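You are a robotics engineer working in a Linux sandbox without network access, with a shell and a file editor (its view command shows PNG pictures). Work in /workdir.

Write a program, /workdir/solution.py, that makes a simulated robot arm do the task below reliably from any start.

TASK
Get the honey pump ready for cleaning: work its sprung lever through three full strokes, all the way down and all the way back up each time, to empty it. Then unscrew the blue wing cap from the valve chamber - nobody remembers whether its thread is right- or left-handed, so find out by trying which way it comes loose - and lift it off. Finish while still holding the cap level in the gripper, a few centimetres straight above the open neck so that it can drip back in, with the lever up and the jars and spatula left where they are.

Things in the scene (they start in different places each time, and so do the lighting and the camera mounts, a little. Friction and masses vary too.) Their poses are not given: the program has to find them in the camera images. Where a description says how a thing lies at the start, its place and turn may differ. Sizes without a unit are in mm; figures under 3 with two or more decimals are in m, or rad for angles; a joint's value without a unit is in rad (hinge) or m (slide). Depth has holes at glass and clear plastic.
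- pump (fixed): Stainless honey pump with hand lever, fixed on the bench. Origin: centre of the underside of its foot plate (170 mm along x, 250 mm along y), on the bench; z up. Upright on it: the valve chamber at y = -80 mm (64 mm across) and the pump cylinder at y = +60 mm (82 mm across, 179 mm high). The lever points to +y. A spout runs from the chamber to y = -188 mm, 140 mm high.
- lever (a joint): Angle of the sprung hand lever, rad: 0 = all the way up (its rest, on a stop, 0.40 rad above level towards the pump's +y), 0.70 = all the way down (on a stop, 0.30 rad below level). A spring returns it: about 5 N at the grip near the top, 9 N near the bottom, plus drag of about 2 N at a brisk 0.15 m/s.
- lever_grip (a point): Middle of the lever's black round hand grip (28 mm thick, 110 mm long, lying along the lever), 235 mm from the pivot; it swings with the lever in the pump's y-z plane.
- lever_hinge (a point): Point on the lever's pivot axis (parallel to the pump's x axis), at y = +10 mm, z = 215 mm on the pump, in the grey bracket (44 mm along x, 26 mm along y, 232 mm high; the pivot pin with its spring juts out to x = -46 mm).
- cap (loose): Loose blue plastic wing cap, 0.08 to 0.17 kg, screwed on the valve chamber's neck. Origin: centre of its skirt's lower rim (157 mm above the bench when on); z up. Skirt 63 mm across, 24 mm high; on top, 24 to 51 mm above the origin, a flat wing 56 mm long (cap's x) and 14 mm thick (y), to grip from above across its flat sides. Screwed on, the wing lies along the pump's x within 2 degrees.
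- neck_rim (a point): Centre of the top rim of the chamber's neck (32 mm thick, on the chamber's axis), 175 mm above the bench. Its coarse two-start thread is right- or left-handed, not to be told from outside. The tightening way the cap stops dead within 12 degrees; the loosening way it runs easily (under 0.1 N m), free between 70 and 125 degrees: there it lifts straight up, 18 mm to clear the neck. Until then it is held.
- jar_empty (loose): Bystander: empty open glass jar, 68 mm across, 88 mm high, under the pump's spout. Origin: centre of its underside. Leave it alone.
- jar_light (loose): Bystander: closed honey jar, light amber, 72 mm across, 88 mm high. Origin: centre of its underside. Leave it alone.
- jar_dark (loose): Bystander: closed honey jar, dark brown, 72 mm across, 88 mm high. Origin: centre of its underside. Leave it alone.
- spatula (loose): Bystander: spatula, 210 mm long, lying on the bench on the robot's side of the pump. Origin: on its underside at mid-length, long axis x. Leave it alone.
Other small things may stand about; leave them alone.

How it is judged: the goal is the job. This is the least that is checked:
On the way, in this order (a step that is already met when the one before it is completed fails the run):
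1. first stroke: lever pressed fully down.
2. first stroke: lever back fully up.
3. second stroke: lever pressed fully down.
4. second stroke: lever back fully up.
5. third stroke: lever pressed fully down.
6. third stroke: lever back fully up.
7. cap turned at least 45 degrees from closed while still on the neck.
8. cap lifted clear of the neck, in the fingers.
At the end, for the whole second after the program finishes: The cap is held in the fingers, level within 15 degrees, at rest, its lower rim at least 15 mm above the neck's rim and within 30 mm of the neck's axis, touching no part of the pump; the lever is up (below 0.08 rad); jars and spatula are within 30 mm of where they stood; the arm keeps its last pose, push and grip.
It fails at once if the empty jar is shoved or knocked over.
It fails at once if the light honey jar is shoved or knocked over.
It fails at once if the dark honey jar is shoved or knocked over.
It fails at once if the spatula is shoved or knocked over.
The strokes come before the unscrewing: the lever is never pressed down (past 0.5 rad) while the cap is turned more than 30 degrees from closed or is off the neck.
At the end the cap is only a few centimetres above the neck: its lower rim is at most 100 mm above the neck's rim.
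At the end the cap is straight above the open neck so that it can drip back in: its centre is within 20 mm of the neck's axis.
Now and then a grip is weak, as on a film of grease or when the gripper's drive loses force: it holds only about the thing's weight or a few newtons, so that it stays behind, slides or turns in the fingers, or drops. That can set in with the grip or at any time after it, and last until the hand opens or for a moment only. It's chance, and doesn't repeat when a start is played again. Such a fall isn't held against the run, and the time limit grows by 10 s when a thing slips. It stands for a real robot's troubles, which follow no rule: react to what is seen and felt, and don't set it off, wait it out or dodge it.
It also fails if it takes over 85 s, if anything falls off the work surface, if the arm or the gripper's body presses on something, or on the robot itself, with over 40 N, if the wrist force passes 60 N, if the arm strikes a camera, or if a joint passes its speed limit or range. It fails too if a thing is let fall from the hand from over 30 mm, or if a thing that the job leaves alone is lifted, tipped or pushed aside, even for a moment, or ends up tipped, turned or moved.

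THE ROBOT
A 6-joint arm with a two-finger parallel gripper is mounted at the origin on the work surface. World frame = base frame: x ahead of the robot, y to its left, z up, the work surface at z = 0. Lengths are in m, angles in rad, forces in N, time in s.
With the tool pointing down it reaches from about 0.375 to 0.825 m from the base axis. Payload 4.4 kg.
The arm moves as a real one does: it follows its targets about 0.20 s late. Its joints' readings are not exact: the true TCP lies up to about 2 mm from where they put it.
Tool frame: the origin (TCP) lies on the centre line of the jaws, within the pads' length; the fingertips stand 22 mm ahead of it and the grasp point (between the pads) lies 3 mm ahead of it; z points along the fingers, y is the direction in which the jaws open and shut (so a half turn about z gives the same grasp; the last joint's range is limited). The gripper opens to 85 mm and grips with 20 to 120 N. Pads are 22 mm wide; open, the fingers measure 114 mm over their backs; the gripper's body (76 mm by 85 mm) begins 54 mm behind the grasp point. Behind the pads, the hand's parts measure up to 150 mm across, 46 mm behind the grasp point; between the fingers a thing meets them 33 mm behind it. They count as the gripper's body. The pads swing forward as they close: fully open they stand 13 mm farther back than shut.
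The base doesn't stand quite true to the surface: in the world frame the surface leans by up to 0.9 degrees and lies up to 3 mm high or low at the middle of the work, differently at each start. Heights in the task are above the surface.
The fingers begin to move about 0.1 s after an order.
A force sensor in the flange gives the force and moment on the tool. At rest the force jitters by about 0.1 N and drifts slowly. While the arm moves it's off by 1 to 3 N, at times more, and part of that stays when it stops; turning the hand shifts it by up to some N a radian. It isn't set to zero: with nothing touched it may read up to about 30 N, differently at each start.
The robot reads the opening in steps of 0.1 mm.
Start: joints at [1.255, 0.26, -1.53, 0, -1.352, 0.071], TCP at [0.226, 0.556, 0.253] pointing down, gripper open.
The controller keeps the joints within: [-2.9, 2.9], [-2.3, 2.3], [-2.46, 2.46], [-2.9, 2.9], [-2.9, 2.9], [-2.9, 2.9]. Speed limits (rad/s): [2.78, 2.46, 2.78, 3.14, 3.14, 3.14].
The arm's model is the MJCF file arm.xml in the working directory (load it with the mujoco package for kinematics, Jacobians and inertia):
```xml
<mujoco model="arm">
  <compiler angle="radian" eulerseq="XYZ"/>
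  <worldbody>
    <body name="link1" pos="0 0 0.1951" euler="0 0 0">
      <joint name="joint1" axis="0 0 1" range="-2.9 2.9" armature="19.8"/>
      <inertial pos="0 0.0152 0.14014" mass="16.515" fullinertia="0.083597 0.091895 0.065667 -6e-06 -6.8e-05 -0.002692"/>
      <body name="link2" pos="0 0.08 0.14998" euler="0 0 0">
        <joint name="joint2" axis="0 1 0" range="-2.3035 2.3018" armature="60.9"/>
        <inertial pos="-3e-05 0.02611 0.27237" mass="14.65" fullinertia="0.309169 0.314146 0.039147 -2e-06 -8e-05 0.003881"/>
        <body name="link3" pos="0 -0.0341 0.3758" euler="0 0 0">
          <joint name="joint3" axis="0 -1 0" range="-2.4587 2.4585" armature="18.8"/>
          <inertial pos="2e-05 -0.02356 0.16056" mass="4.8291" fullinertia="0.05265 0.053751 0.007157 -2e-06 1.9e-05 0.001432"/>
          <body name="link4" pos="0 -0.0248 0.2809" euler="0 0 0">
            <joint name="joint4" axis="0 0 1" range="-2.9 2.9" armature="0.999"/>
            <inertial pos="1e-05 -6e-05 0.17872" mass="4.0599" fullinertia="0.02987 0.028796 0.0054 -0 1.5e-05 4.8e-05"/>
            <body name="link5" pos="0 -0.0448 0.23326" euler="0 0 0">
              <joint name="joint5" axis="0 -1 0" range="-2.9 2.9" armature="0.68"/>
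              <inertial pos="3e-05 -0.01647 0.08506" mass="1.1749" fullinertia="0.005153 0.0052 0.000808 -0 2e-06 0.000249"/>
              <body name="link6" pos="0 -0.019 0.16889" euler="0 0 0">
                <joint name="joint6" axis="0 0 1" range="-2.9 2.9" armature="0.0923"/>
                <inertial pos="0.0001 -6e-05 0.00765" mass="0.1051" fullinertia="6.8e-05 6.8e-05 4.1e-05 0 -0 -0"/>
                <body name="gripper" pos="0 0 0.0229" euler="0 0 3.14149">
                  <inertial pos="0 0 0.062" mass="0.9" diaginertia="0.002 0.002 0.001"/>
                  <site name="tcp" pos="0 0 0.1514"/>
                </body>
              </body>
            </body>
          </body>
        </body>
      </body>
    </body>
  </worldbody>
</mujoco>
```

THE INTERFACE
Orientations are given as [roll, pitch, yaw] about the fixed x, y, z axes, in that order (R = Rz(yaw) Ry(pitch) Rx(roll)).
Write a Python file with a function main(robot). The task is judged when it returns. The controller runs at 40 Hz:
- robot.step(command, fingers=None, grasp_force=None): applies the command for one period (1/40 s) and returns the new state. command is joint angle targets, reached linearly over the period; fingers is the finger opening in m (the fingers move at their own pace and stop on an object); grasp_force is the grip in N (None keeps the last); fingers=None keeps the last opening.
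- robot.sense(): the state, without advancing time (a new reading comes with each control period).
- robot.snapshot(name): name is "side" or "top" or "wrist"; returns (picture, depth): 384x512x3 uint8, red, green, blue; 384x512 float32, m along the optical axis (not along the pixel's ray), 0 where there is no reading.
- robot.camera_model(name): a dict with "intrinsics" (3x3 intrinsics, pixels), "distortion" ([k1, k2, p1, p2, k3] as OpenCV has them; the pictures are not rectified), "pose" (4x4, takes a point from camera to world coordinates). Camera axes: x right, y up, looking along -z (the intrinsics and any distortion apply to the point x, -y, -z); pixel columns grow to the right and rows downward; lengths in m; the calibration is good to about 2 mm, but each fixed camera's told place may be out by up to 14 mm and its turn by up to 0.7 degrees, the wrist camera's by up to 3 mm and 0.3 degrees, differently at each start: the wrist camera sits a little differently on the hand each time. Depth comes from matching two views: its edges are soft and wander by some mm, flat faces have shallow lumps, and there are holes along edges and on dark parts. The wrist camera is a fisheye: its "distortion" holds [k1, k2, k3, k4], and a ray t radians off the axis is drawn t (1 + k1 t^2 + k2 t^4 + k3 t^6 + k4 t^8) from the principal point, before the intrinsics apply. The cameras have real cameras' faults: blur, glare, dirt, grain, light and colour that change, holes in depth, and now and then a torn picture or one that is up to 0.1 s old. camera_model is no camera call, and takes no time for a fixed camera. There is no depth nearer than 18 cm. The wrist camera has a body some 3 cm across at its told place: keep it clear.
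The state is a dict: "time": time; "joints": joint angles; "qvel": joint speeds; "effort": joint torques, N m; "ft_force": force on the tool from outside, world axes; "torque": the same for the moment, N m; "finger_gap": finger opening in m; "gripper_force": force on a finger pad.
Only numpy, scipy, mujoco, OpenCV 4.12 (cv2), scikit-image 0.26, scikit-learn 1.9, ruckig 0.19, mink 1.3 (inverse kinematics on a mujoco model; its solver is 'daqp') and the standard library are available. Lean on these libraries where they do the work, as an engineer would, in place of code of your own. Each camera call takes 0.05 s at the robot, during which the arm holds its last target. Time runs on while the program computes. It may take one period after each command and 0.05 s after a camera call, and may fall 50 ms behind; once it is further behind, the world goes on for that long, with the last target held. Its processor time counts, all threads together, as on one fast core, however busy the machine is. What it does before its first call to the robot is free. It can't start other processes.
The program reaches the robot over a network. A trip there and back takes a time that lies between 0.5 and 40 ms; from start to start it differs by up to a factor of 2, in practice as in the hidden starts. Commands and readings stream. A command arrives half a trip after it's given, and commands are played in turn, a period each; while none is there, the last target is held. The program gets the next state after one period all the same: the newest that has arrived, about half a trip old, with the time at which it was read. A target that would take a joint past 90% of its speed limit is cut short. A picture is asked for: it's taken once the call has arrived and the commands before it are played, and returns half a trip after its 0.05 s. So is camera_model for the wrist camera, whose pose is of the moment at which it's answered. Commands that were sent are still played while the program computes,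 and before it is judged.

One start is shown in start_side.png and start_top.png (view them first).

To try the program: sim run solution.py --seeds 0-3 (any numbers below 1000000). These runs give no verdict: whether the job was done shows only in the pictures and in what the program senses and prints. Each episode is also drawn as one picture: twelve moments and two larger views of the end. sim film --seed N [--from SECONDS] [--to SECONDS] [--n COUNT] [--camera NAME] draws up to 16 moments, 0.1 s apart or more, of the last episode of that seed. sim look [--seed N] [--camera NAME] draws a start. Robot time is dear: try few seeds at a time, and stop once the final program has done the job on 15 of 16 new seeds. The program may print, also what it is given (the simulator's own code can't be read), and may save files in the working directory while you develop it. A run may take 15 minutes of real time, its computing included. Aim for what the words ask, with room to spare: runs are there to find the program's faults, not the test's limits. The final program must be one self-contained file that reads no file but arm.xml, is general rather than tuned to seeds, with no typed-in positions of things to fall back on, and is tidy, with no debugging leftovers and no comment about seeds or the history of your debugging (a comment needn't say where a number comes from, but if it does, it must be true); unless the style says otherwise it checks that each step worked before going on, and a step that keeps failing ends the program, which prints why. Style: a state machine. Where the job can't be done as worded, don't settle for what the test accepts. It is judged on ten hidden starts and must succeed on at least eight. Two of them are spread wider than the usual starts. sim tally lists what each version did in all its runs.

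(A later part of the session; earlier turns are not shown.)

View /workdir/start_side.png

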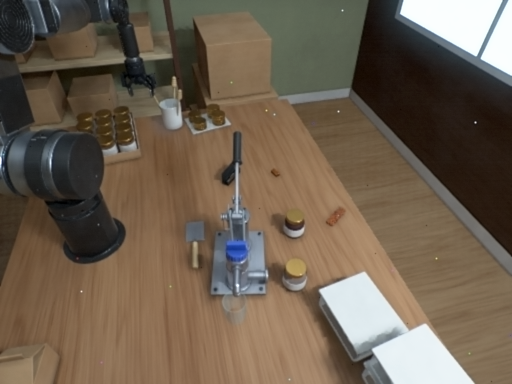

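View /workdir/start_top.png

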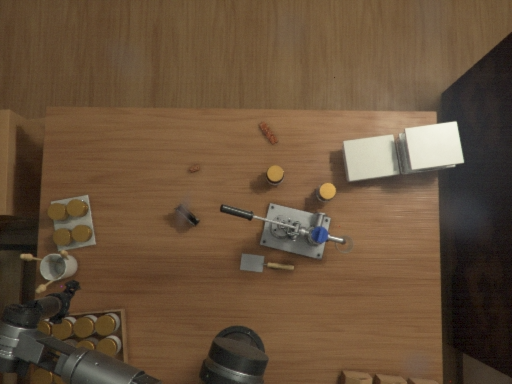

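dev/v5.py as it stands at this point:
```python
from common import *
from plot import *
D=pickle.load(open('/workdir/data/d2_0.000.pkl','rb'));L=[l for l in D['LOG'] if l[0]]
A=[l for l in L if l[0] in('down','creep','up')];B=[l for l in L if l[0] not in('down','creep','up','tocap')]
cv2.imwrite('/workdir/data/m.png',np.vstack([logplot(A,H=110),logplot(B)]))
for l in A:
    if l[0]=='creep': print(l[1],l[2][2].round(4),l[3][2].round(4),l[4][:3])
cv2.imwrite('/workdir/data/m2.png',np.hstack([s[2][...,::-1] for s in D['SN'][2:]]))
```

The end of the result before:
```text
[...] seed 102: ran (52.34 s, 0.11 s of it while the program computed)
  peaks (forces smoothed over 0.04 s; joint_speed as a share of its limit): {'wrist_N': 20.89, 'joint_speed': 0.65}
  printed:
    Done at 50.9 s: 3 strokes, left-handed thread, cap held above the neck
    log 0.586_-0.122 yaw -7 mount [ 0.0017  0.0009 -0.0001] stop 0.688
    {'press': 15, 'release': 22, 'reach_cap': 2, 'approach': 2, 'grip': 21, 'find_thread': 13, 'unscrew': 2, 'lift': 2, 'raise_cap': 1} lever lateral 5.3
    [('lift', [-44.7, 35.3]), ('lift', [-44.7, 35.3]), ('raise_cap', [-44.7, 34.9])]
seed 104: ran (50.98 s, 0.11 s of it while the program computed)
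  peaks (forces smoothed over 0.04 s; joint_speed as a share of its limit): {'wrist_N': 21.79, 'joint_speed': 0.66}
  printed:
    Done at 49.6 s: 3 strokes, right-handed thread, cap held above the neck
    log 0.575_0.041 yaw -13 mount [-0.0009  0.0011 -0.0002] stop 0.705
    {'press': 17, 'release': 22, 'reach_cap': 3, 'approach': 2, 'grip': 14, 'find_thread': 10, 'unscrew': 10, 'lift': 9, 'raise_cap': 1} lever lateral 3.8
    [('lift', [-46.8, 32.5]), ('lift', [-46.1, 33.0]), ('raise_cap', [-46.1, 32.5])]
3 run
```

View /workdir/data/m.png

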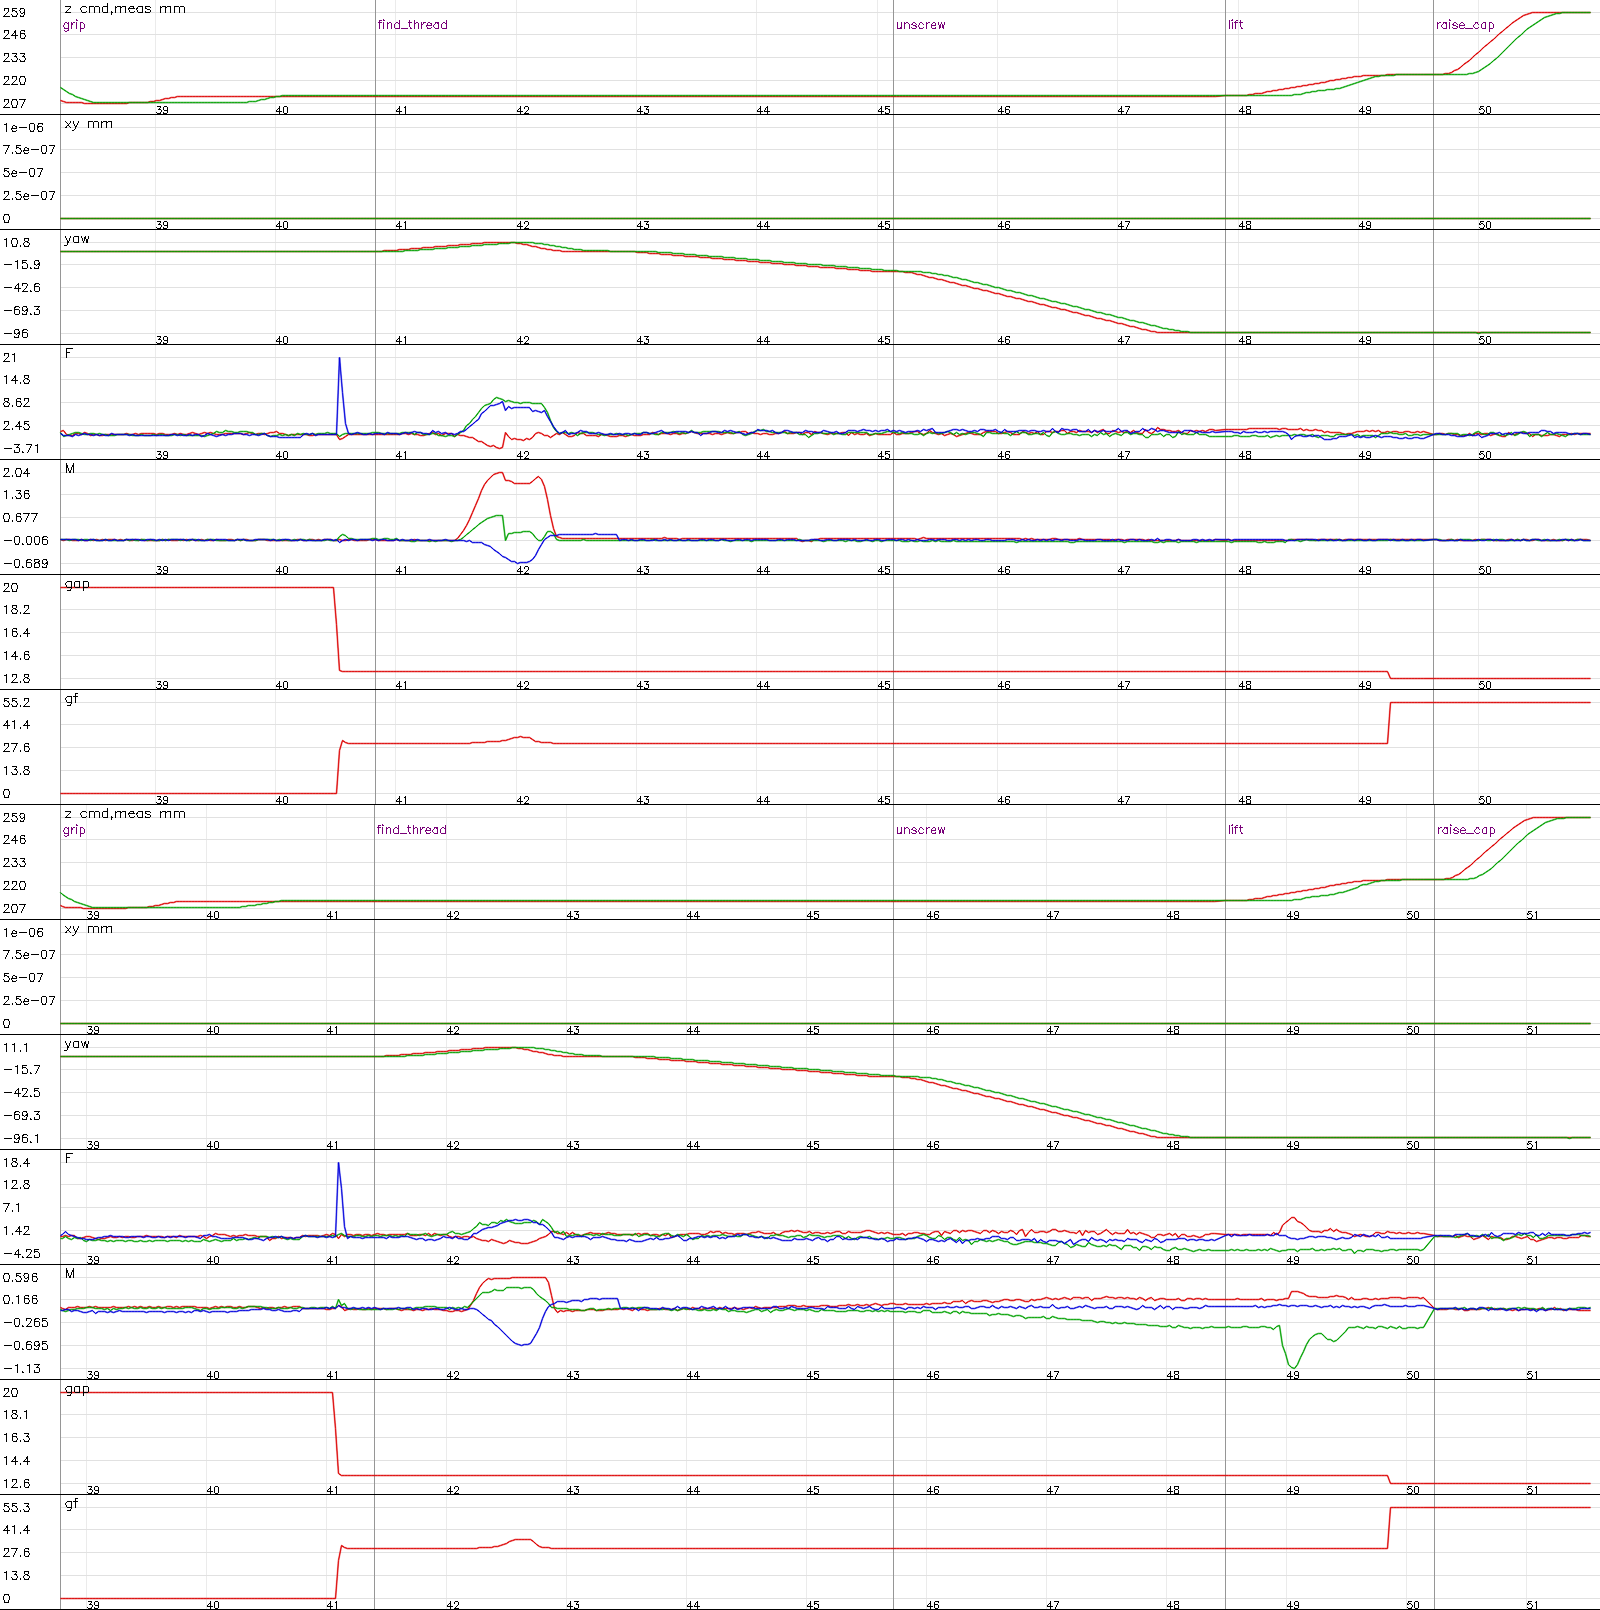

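```bash
cd /workdir; sim run solution.py --seeds 200-215 > data/final.txt; grep -v -e drawn -e printed: data/final.txt; grep drawn data/final.txt | head -2
```

```text
seed 200: ran (50.57 s, 0.06 s of it while the program computed)
  peaks (forces smoothed over 0.04 s; joint_speed as a share of its limit): {'wrist_N': 19.53, 'joint_speed': 0.68}
    Done at 49.2 s: 3 strokes, right-handed thread, cap held above the neck
seed 201: ran (53.43 s, 0.05 s of it while the program computed)
  peaks (forces smoothed over 0.04 s; joint_speed as a share of its limit): {'wrist_N': 21.15, 'joint_speed': 0.64}
    Done at 52.1 s: 3 strokes, right-handed thread, cap held above the neck
seed 202: ran (54.32 s, 0.06 s of it while the program computed)
  peaks (forces smoothed over 0.04 s; joint_speed as a share of its limit): {'wrist_N': 20.21, 'joint_speed': 0.65}
    Done at 53.0 s: 3 strokes, left-handed thread, cap held above the neck
seed 203: ran (49.93 s, 0.05 s of it while the program computed)
  peaks (forces smoothed over 0.04 s; joint_speed as a share of its limit): {'wrist_N': 21.19, 'joint_speed': 0.7}
    Done at 48.6 s: 3 strokes, right-handed thread, cap held above the neck
seed 204: ran (50.76 s, 0.05 s of it while the program computed)
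  peaks (forces smoothed over 0.04 s; joint_speed as a share of its limit): {'wrist_N': 19.37, 'joint_speed': 0.66}
    Done at 49.4 s: 3 strokes, right-handed thread, cap held above the neck
seed 205: ran (51.29 s, 0.05 s of it while the program computed)
  peaks (forces smoothed over 0.04 s; joint_speed as a share of its limit): {'wrist_N': 18.86, 'joint_speed': 0.67}
    Done at 49.9 s: 3 strokes, right-handed thread, cap held above the neck
seed 206: ran (52.48 s, 0.05 s of it while the program computed)
  peaks (forces smoothed over 0.04 s; joint_speed as a share of its limit): {'wrist_N': 20.2, 'joint_speed': 0.69}
    Done at 51.1 s: 3 strokes, left-handed thread, cap held above the neck
seed 207: ran (55.41 s, 0.05 s of it while the program computed)
  peaks (forces smoothed over 0.04 s; joint_speed as a share of its limit): {'wrist_N': 20.54, 'joint_speed': 0.66}
    Done at 54.0 s: 3 strokes, left-handed thread, cap held above the neck
seed 208: ran (53.01 s)
  peaks (forces smoothed over 0.04 s; joint_speed as a share of its limit): {'wrist_N': 20.06, 'joint_speed': 0.69}
    Done at 51.6 s: 3 strokes, left-handed thread, cap held above the neck
seed 209: ran (53.64 s, 0.05 s of it while the program computed)
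  peaks (forces smoothed over 0.04 s; joint_speed as a share of its limit): {'wrist_N': 18.47, 'joint_speed': 0.66}
    Done at 52.3 s: 3 strokes, left-handed thread, cap held above the neck
seed 210: ran (56.34 s, 0.05 s of it while the program computed)
  peaks (forces smoothed over 0.04 s; joint_speed as a share of its limit): {'wrist_N': 19.76, 'joint_speed': 0.64}
    41.1 s, grip: the grip is weak; trying again
    Done at 55.0 s: 3 strokes, left-handed thread, cap held above the neck
seed 211: ran (51.97 s, 0.05 s of it while the program computed)
  peaks (forces smoothed over 0.04 s; joint_speed as a share of its limit): {'wrist_N': 20.27, 'joint_speed': 0.69}
    Done at 50.6 s: 3 strokes, right-handed thread, cap held above the neck
seed 212: ran (56.07 s, 0.05 s of it while the program computed)
  peaks (forces smoothed over 0.04 s; joint_speed as a share of its limit): {'wrist_N': 21.12, 'joint_speed': 0.64}
    Done at 54.7 s: 3 strokes, left-handed thread, cap held above the neck
seed 213: ran (50.56 s, 0.05 s of it while the program computed)
  peaks (forces smoothed over 0.04 s; joint_speed as a share of its limit): {'wrist_N': 19.29, 'joint_speed': 0.69}
    Done at 49.2 s: 3 strokes, right-handed thread, cap held above the neck
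seed 214: ran (55.29 s, 0.05 s of it while the program computed)
  peaks (forces smoothed over 0.04 s; joint_speed as a share of its limit): {'wrist_N': 21.64, 'joint_speed': 0.65}
    Done at 53.9 s: 3 strokes, left-handed thread, cap held above the neck
seed 215: ran (53.52 s, 0.05 s of it while the program computed)
  peaks (forces smoothed over 0.04 s; joint_speed as a share of its limit): {'wrist_N': 21.71, 'joint_speed': 0.64}
    Done at 52.2 s: 3 strokes, right-handed thread, cap held above the neck
16 run
seed 200 drawn, picture: /workdir/pics/film_60_200.png
seed 201 drawn, picture: /workdir/pics/film_60_201.png
```

```bash
cd /workdir; python - <<'E'
import cv2,numpy as np
I=[cv2.imread(f'pics/film_60_{s}.png') for s in range(200,216)]
def tile(i):
    w=cv2.resize(i[675+40:675+400,120:480],(240,240)); s=cv2.resize(i[450+55:450+185,900+85:900+215],(240,240),interpolation=cv2.INTER_CUBIC); return np.hstack([w,s])
T=[tile(i) for i in I]; cv2.imwrite('data/m.png',np.vstack([np.hstack(T[k:k+4]) for k in range(0,16,4)]))
def top(i): return i[675+100:675+330,600+170:600+470]
T=[top(i) for i in I]; cv2.imwrite('data/m2.png',np.vstack([np.hstack(T[k:k+4]) for k in range(0,16,4)]))
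E
sim tally; sed -n '1,/^class Job/p' solution.py; awk 'length>110' solution.py
```

View /workdir/data/m.png

View /workdir/pics/film_60_210.png

```text
version 1, dev/dump.py: 6 runs, on seeds 0-5; peak wrist force 0 N, highest fall 0 mm, largest shift of a thing to be left alone 0 mm
version 2, dev/exp1.py: 3 runs, on seeds 0-2; peak wrist force 1 N, highest fall 0 mm, largest shift of a thing to be left alone 0 mm
version 3, dev/exp2.py: 2 runs, on seeds 0-1; peak wrist force 57 N, highest fall 0 mm, largest shift of a thing to be left alone 0 mm
version 4, dev/logged.py: 3 runs, on seeds 0-2; peak wrist force 22 N, highest fall 1 mm, largest shift of a thing to be left alone 0 mm
version 5, dev/staged.py: 4 runs, on seeds 3-6; peak wrist force 24 N, highest fall 626 mm, largest shift of a thing to be left alone 11 mm
version 6, dev/staged.py: 4 runs, on seeds 7-10; peak wrist force 17 N, highest fall 99 mm, largest shift of a thing to be left alone 0 mm
version 7, dev/logged.py: 8 runs, on seeds 11-18; peak wrist force 22 N, highest fall 0 mm, largest shift of a thing to be left alone 0 mm
version 8, solution.py: 8 runs, on seeds 100-107; peak wrist force 60 N, highest fall 0 mm, largest shift of a thing to be left alone 0 mm
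version 9, dev/logged.py: 3 runs, on seeds 101-102,104; peak wrist force 60 N, highest fall 0 mm, largest shift of a thing to be left alone 0 mm
version 10, dev/logged.py: 3 runs, on seeds 101-102,104; peak wrist force 22 N, highest fall 0 mm, largest shift of a thing to be left alone 0 mm
version 11, solution.py as it stands: 16 runs, on seeds 200-215; peak wrist force 22 N, highest fall 0 mm, largest shift of a thing to be left alone 0 mm
"""Honey pump: three full lever strokes, then unscrew the wing cap and hold it above the neck.

The fixed cameras find the pump roughly and the wrist camera finds it exactly; from then on all
poses are in the pump's frame. A pose is [x, y, z, roll, pitch, yaw], in m and rad.
"""
from collections import Counter, deque, namedtuple

import cv2
import mink
import mujoco
import numpy as np
import ruckig
from scipy import ndimage
from scipy.optimize import least_squares
from scipy.spatial.transform import Rotation

DT = 1 / 40
Z, YAW = 2, 5

# The pump, in its own frame.
CAP_AXIS = np.array([0.0, -0.080])
NECK_RIM = 0.175
CAP_HEIGHT, WING_HEIGHT, WING_LENGTH, WING_THICKNESS = 0.051, 0.027, 0.056, 0.014
WING_TOP = 0.157 + CAP_HEIGHT
HINGE = np.array([0.0, 0.010, 0.215])
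LEVER_LENGTH, LEVER_REST, LEVER_TRAVEL, GRIP_RADIUS = 0.235, 0.40, 0.70, 0.014

# The robot.
FINGERTIP, FINGER_THICKNESS = 0.022, 0.007
WRIST_RANGE = 2.8
JOINT_STEP = 0.8 * DT * np.array([2.78, 2.46, 2.78, 3.14, 3.14, 3.14])
MOMENT_DRIFT = 2.5                       # N m a radian turned; slower change is the sensor's, not a stop

# How the job is done.
STROKES = 3
TRAVEL_HEIGHT = 0.42                     # TCP height that clears the raised lever
LOOK_DISTANCE = 0.22                     # wrist camera to the thing it measures
LEVER_CLEAR = -0.09                      # lever angle at which the fingertips are off the grip
GRIP_OPENING = 0.044
SEAT_MARGIN = 0.003                      # TCP above the wing's top: keeps the fingertips off the skirt
TURN_FORCE, CARRY_FORCE = 30.0, 50.0     # light while the thread may hold the cap, firm once it is free
WEAK_SHARE = 0.8                         # of the ordered force; a weaker grip is not trusted
STOP_TORQUE = 0.25                       # the loosening way needs under 0.1 N m
PROBE_TURN = np.radians(24)              # the tightening way stops within 12 degrees
FREE_TURNS = np.radians([96, 108, 84])   # where to try lifting, within the free 70 to 125
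TRIAL_LIFT = 0.012                       # leaves the cap on the neck
DRIP_GAP = 0.030                         # cap's rim above the neck's rim at the end
MAX_FAILURES = 5

Wing = namedtuple("Wing", "centre yaw lean", defaults=[np.eye(3)])


class StepFailed(Exception):
    """A step's check failed; the machine may go on from the state `retry`."""

    def __init__(self, reason, retry=None):
        super().__init__(reason)
        self.retry = retry


# ---------------------------------------------------------------- geometry

def wrap(angle, period=2 * np.pi):
    return (angle + period / 2) % period - period / 2


def down(x, y, z, yaw):
    """Pose with the tool pointing straight down."""
    return np.array([x, y, z, np.pi, 0.0, yaw])


def changed(pose, index, value):
    pose = pose.copy()
    pose[index] = value
    return pose


def to_matrix(pose):
    matrix = np.eye(4)
    matrix[:3, :3] = Rotation.from_euler("xyz", pose[3:]).as_matrix()
    matrix[:3, 3] = pose[:3]
    return matrix


def to_pose(matrix, near):
    """Pose of a matrix, its angles unwrapped to lie next to those of the pose `near`."""
    angles = Rotation.from_matrix(matrix[:3, :3]).as_euler("xyz")
    return np.r_[matrix[:3, 3], near[3:] + wrap(angles - near[3:])]


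def transform(matrix, points):
    return points @ matrix[:3, :3].T + matrix[:3, 3]


def unit(vector):
    return vector / np.linalg.norm(vector)


def about(axis, angle):
    return Rotation.from_euler(axis, angle).as_matrix()


def profile(start, goal, speed, acceleration):
    """Samples, one a period, of a straight jerk-limited move."""
    request = ruckig.InputParameter(len(start))
    request.current_position, request.target_position = list(start), list(goal)
    request.max_velocity, request.max_acceleration = list(speed), list(acceleration)
    request.max_jerk = [6 * limit for limit in acceleration]
    request.synchronization = ruckig.Synchronization.Phase
    path = ruckig.Trajectory(len(start))
    ruckig.Ruckig(len(start)).calculate(request, path)
    for k in range(1, int(path.duration / DT) + 2):
        yield np.array(path.at_time(min(k * DT, path.duration))[0])


def lever_pose(angle):
    """Pose at which the shut fingertips touch the top of the grip with the lever at `angle`.

    The hand leans with the raised lever, which eases the reach, and is upright at the bottom.
    """
    slope, lean = LEVER_REST - angle, 0.4 * (LEVER_TRAVEL - angle)
    tip_edge = FINGER_THICKNESS * abs(np.sin(slope - lean))
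    tip = HINGE + about("x", slope) @ [0, LEVER_LENGTH, GRIP_RADIUS + tip_edge]
    return np.r_[tip + about("x", lean) @ [0, 0, FINGERTIP], np.pi + lean, 0.0, 0.0]


def lever_angle(pose):
    """The inverse of lever_pose, by height."""
    angles = np.linspace(LEVER_CLEAR, LEVER_TRAVEL + 0.1, 30)
    return np.interp(-pose[Z], [-lever_pose(angle)[Z] for angle in angles], angles)


# ---------------------------------------------------------------- arm

class Arm:
    """Cartesian moves and wrist force readings in a chosen frame."""

    def __init__(self, robot):
        self.robot = robot
        model = mujoco.MjModel.from_xml_path("arm.xml")
        self.kinematics = mink.Configuration(model)
        self.task = mink.FrameTask("tcp", "site", position_cost=1.0, orientation_cost=0.3)
        self.limits = [mink.ConfigurationLimit(model, min_distance_from_limits=0.03)]
        self.frame = np.eye(4)
        self.state = robot.sense()
        self.joints = np.array(self.state["joints"])
        self.pose = to_pose(self.tool(), down(0, 0, 0, 0))
        self.fingers, self.grip_force = None, TURN_FORCE
        self.readings = deque(maxlen=8)
        self.zero = np.zeros(6)

    def set_frame(self, frame):
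        self.pose = to_pose(np.linalg.inv(frame) @ self.frame @ to_matrix(self.pose), self.pose)
        self.frame = frame

    def tool(self):
        """Matrix of the tool in the world, from the joints' readings."""
        self.kinematics.update(np.array(self.state["joints"]))
        return self.kinematics.get_transform_frame_to_world("tcp", "site").as_matrix()

    def measured(self):
        return to_pose(np.linalg.inv(self.frame) @ self.tool(), self.pose)

    def wrist_at(self, yaw):
        """Angle of the last joint if the hand, pointing down, were turned to `yaw` where it is."""
        return self.joints[5] - (yaw - self.pose[YAW])

    def step(self, pose):
        self.task.set_target(mink.SE3.from_matrix(self.frame @ to_matrix(pose)))
        self.kinematics.update(self.joints)
        for _ in range(2):
            change = mink.solve_ik(self.kinematics, [self.task], 1.0, "daqp", 1e-6, limits=self.limits)
            self.kinematics.integrate_inplace(change, 1.0)
        if np.linalg.norm(self.task.compute_error(self.kinematics)) > 0.01:
            raise StepFailed(f"the arm cannot reach {np.round(pose, 3)}")
        goal = self.kinematics.q.copy()
        periods = 1 + int(np.max(abs(goal - self.joints) / JOINT_STEP))
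        for joints in np.linspace(self.joints, goal, periods + 1)[1:]:
            self.state = self.robot.step(joints, self.fingers, self.grip_force)
        self.pose, self.joints = np.array(pose), goal
        axes = self.frame[:3, :3]
        self.readings.append(np.r_[self.state["ft_force"] @ axes, self.state["torque"] @ axes])

    def wrench(self, samples=2):
        """Force and moment on the tool since the last tare."""
        return np.mean(list(self.readings)[-samples:], axis=0) - self.zero

    def tare(self):
        self.zero = self.zero + self.wrench(6)

    def follow(self, poses, until=None):
        """Step through poses. Returns False if `until` cut the move short."""
        for pose in poses:
            self.step(pose)
            if until and until():
                return False
        return True

    def hold(self, seconds, until=None):
        return self.follow([self.pose] * round(seconds / DT), until)

    def move(self, goal, speed=0.35, turn_speed=1.5, until=None):
        limits = [speed] * 3 + [1, 1, turn_speed], [min(1, 5 * speed)] * 3 + [3, 3, 5]
        return self.follow(profile(self.pose, goal, *limits), until)


# ---------------------------------------------------------------- vision

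class Camera:
    def __init__(self, robot, name):
        self.robot, self.name = robot, name
        model = robot.camera_model(name)
        pixels = np.dstack(np.meshgrid(np.arange(512.0), np.arange(384.0))).reshape(-1, 1, 2)
        undistort = cv2.fisheye.undistortPoints if name == "wrist" else cv2.undistortPoints
        flat = undistort(pixels, np.array(model["intrinsics"]), np.array(model["distortion"]))
        flat = flat.reshape(384, 512, 2)
        self.rays = np.dstack([flat[..., 0], -flat[..., 1], -np.ones((384, 512))])

    def pose(self):
        return np.array(self.robot.camera_model(self.name)["pose"])

    def picture(self):
        return self.robot.snapshot(self.name)[0]

    def look(self, frame):
        """The picture and each pixel's point in `frame` (NaN where there is no depth)."""
        pose = np.linalg.inv(frame) @ self.pose()
        picture, depth = self.robot.snapshot(self.name)
        return picture, transform(pose, self.rays * np.where(depth > 0, depth, np.nan)[..., None])


def largest_blob(mask):
    labels, count = ndimage.label(mask)
    return labels == 1 + np.bincount(labels.ravel())[1:].argmax() if count else mask


def blueness(picture):
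    red, green, blue = cv2.split(cv2.GaussianBlur(picture.astype(np.float32), (0, 0), 1.0))
    return (blue - (red + green) / 2) / (blue + 20)


def near(points, centre, radius):
    return np.linalg.norm(points[..., :2] - centre[:2], axis=-1) < radius


def lever_bearings(points, cap):
    """Bearings from `cap` of the largest set of points that lie on one raised lever's sloping line."""
    robot_base = near(points, np.zeros(2), 0.27)
    offsets = points[near(points, cap, 0.37) & ~near(points, cap, 0.2) & ~robot_base] - cap
    from_hinge = np.hypot(*offsets[:, :2].T) - (HINGE[1] - CAP_AXIS[1])
    lever_top = HINGE[Z] + GRIP_RADIUS + from_hinge * np.tan(LEVER_REST) - (WING_TOP - WING_HEIGHT)
    offsets = offsets[abs(offsets[:, Z] - lever_top) < 0.03]
    bearings = np.arctan2(-offsets[:, 0], offsets[:, 1])
    agree = abs(bearings - np.radians(np.arange(-90, 91))[:, None]) < np.radians(3)
    return bearings[agree[agree.sum(axis=1).argmax()]]


def find_pump(picture, points):
    """Rough (cap position, pump yaw) from a fixed camera: a blue thing with a lever beside it, or None."""
    possible = near(points, np.zeros(2), 0.95) & (abs(points[..., Z] - (WING_TOP - CAP_HEIGHT / 2)) < 0.07)
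    blue = blueness(picture) * possible
    labels = ndimage.label(blue > np.clip(0.65 * cv2.blur(blue, (7, 7)).max(), 0.1, 0.3))[0]
    sizes = np.bincount(labels.ravel())[1:]
    caps = [np.median(points[labels == k + 1], axis=0) for k in np.argsort(-sizes)[:4] if sizes[k] >= 30]
    cap, bearings = max(((cap, lever_bearings(points, cap)) for cap in caps),
                        key=lambda found: len(found[1]), default=(None, []))
    return (cap, np.median(bearings)) if len(bearings) >= 20 else None


def find_bench(points):
    """(normal, point) of the bench's plane in a wrist view, or None."""
    points = points[::4, ::4][abs(points[::4, ::4, Z]) < 0.03]
    if len(points) < 500:
        return None
    centre = points.mean(axis=0)
    terms = np.c_[points[:, :2] - centre[:2], np.ones(len(points))]
    fit = least_squares(lambda plane: terms @ plane - points[:, Z], [0, 0, np.median(points[:, Z])],
                        jac=lambda plane: terms.copy(), loss="cauchy", f_scale=0.001, max_nfev=12).x
    return unit(np.r_[-fit[:2], 1]), np.r_[centre[:2], fit[2]]


def find_grip(points, guess, yaw):
    """A point on the axis of the raised lever's grip, by fitting a cylinder, or None."""
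    points = points[near(points, guess, 0.07) & (abs(points[..., Z] - guess[Z]) < 0.05)][::4]
    if len(points) < 100:
        return None
    middle = points.mean(axis=0)

    def axis_point(x):
        return middle + about("z", x[2]) @ [x[0], 0, x[1]]

    def off_surface(x):
        direction = about("z", x[2]) @ [0, np.cos(LEVER_REST), np.sin(LEVER_REST)]
        return np.linalg.norm(np.cross(points - axis_point(x), direction), axis=1) - GRIP_RADIUS

    fit = least_squares(off_surface, [0, -GRIP_RADIUS, yaw], loss="cauchy", f_scale=0.001, max_nfev=20)
    return axis_point(fit.x) if np.median(abs(fit.fun)) < 0.002 else None


def find_wing(points, guess):
    """Centre and yaw of the top face of the cap's wing near `guess`, or None."""
    around = near(points, guess, 0.06) & (abs(points[..., Z] - guess[Z]) < 0.045)
    if around.sum() < 500:
        return None
    skirt_top = np.median(points[around, Z])
    top = largest_blob(cv2.morphologyEx(
        (around & (abs(points[..., Z] - skirt_top - WING_HEIGHT) < 0.005)).astype(np.uint8),
        cv2.MORPH_CLOSE, np.ones((3, 3))) > 0)
    face = points[top & around]
    if len(face) < 300:
        return None
    face = face[abs(face[:, Z] - np.median(face[:, Z])) < 0.003]
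    middle = face.mean(axis=0)
    axes = np.linalg.eigh(np.cov(face[:, :2].T))[1]
    low, high = np.percentile((face - middle)[:, :2] @ axes, [1, 99], axis=0)
    if np.any(abs(high - low - [WING_THICKNESS, WING_LENGTH]) > [0.005, 0.008]):
        return None
    centre = np.r_[middle[:2] + axes @ (low + high) / 2, np.median(face[:, Z])]
    return Wing(centre, np.arctan2(axes[1, 1], axes[0, 1]))


def find_loose_wing(points, guess):
    """As find_wing, for a cap that may be perched askew on the neck."""
    normals = np.cross(points[4:, 2:-2] - points[:-4, 2:-2], points[2:-2, 4:] - points[2:-2, :-4])
    normals /= np.linalg.norm(normals, axis=-1, keepdims=True)
    inner = points[2:-2, 2:-2]
    normals = normals[near(inner, guess, 0.045) & (inner[..., Z] > NECK_RIM) & (normals[..., Z] > 0.7)]
    if len(normals) < 300:
        return None
    tilt = Rotation.align_vectors([np.median(normals, axis=0)], [[0, 0, 1]])[0]
    lean = tilt.as_matrix() if tilt.magnitude() > np.radians(6) else np.eye(3)
    pivot = np.r_[guess[:2], NECK_RIM]
    wing = find_wing((points - pivot) @ lean + pivot, guess)
    return wing and Wing(pivot + lean @ (wing.centre - pivot), wing.yaw, lean)


def find_held_cap(picture, plane_points):
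    """Ends of the cap in the hand along the tool's x, as drawn on `plane_points`, or None.

    The low end is the wing's top corner, which the camera sees at a slant, so that it shifts
    by about as much as the cap slides down the pads. The high end shifts if the cap tips.
    """
    around = near(plane_points, np.array([-0.008, 0]), 0.055)
    blue = blueness(picture) * around
    level = np.percentile(blue[around], 90)
    cap = largest_blob(cv2.morphologyEx(np.uint8(blue > 0.35 * level), cv2.MORPH_OPEN, np.ones((3, 3))) > 0)
    if level < 0.08 or cap.sum() < 500:
        return None
    return np.percentile(plane_points[cap, 0], [0.3, 99.7])


# ---------------------------------------------------------------- the job

class Job:
```

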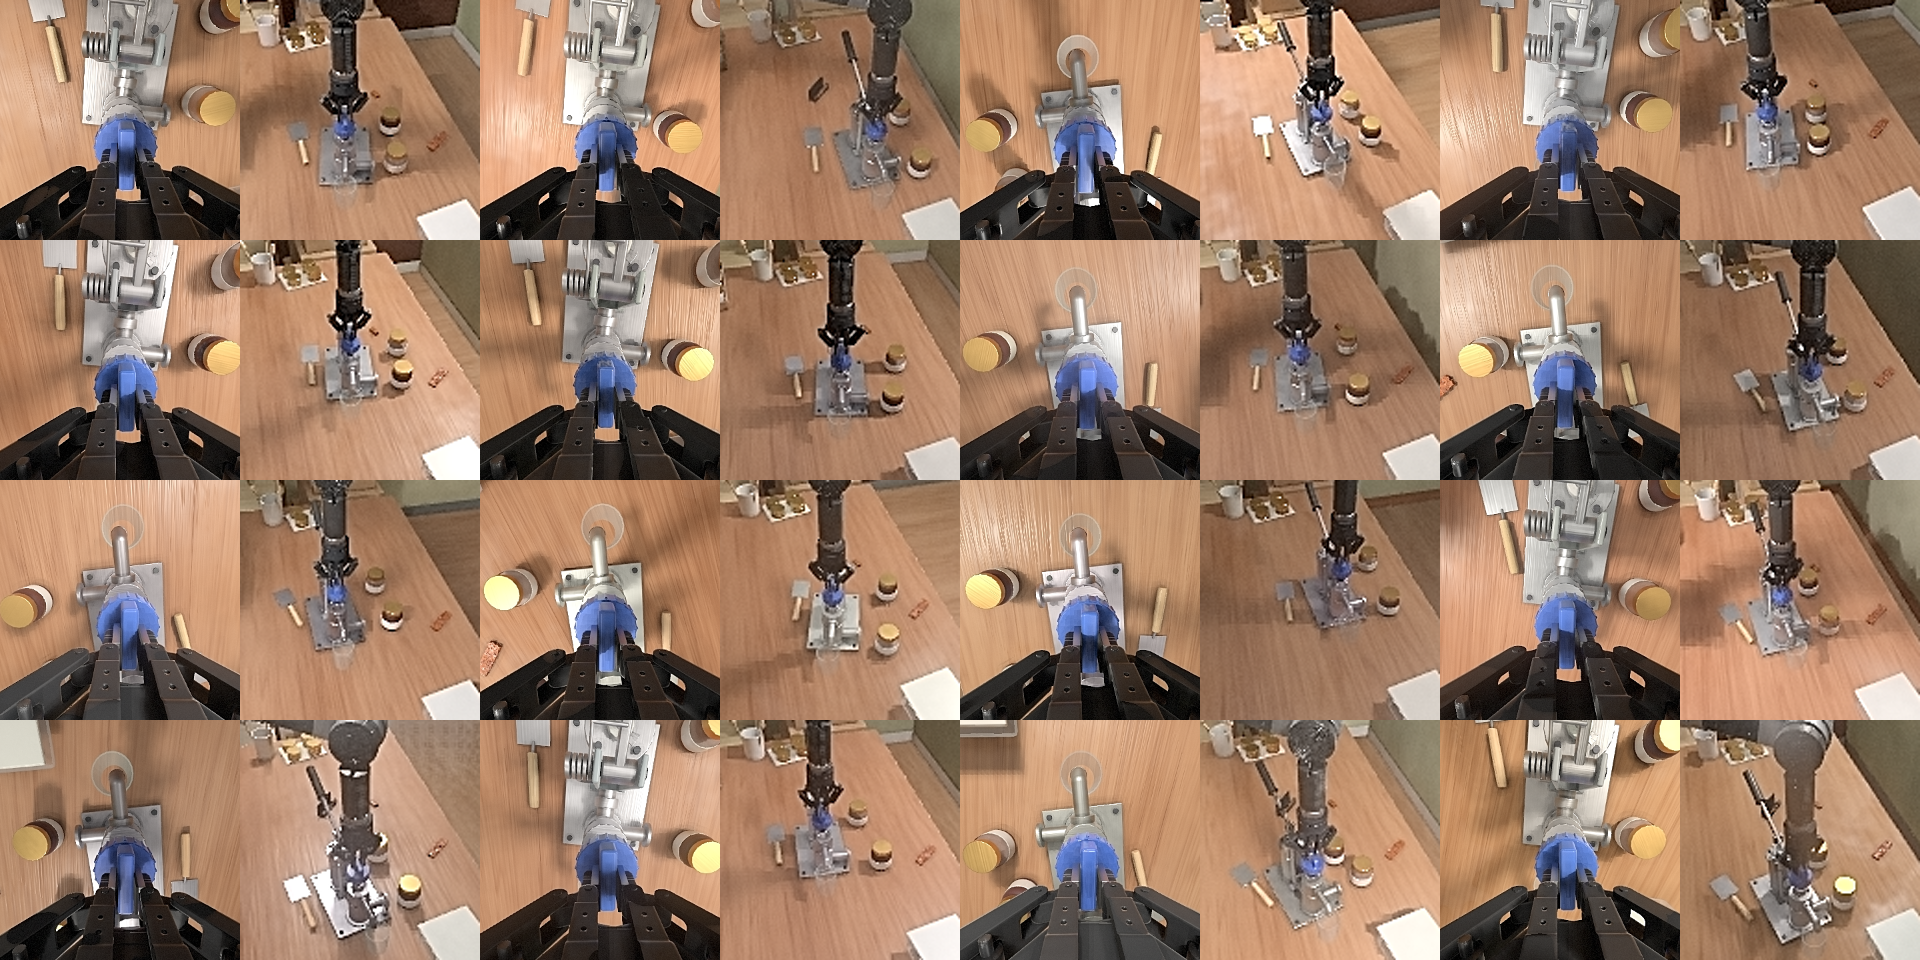

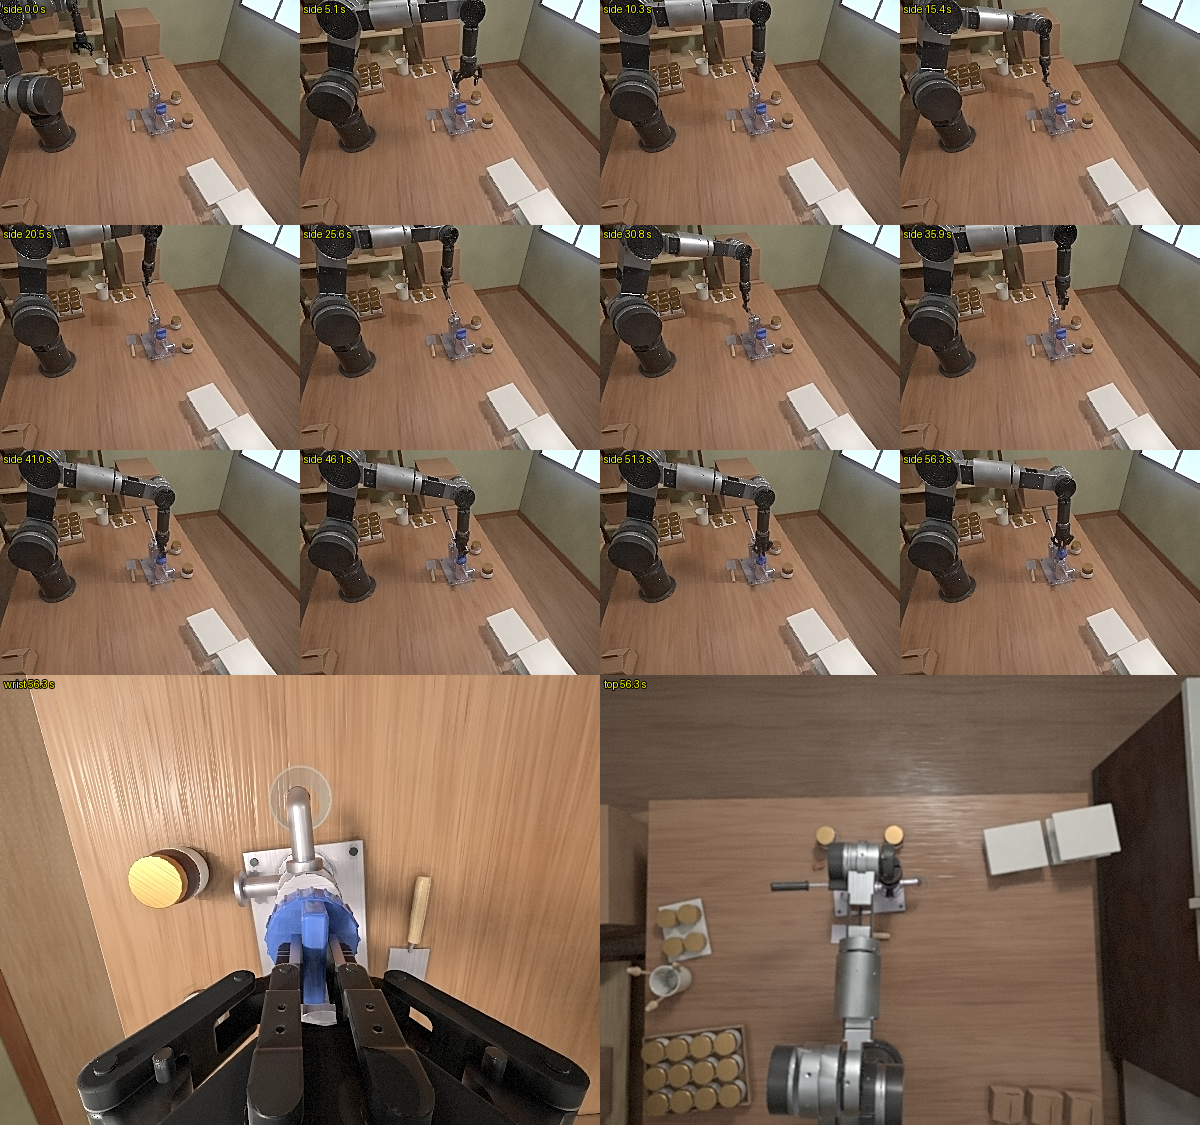

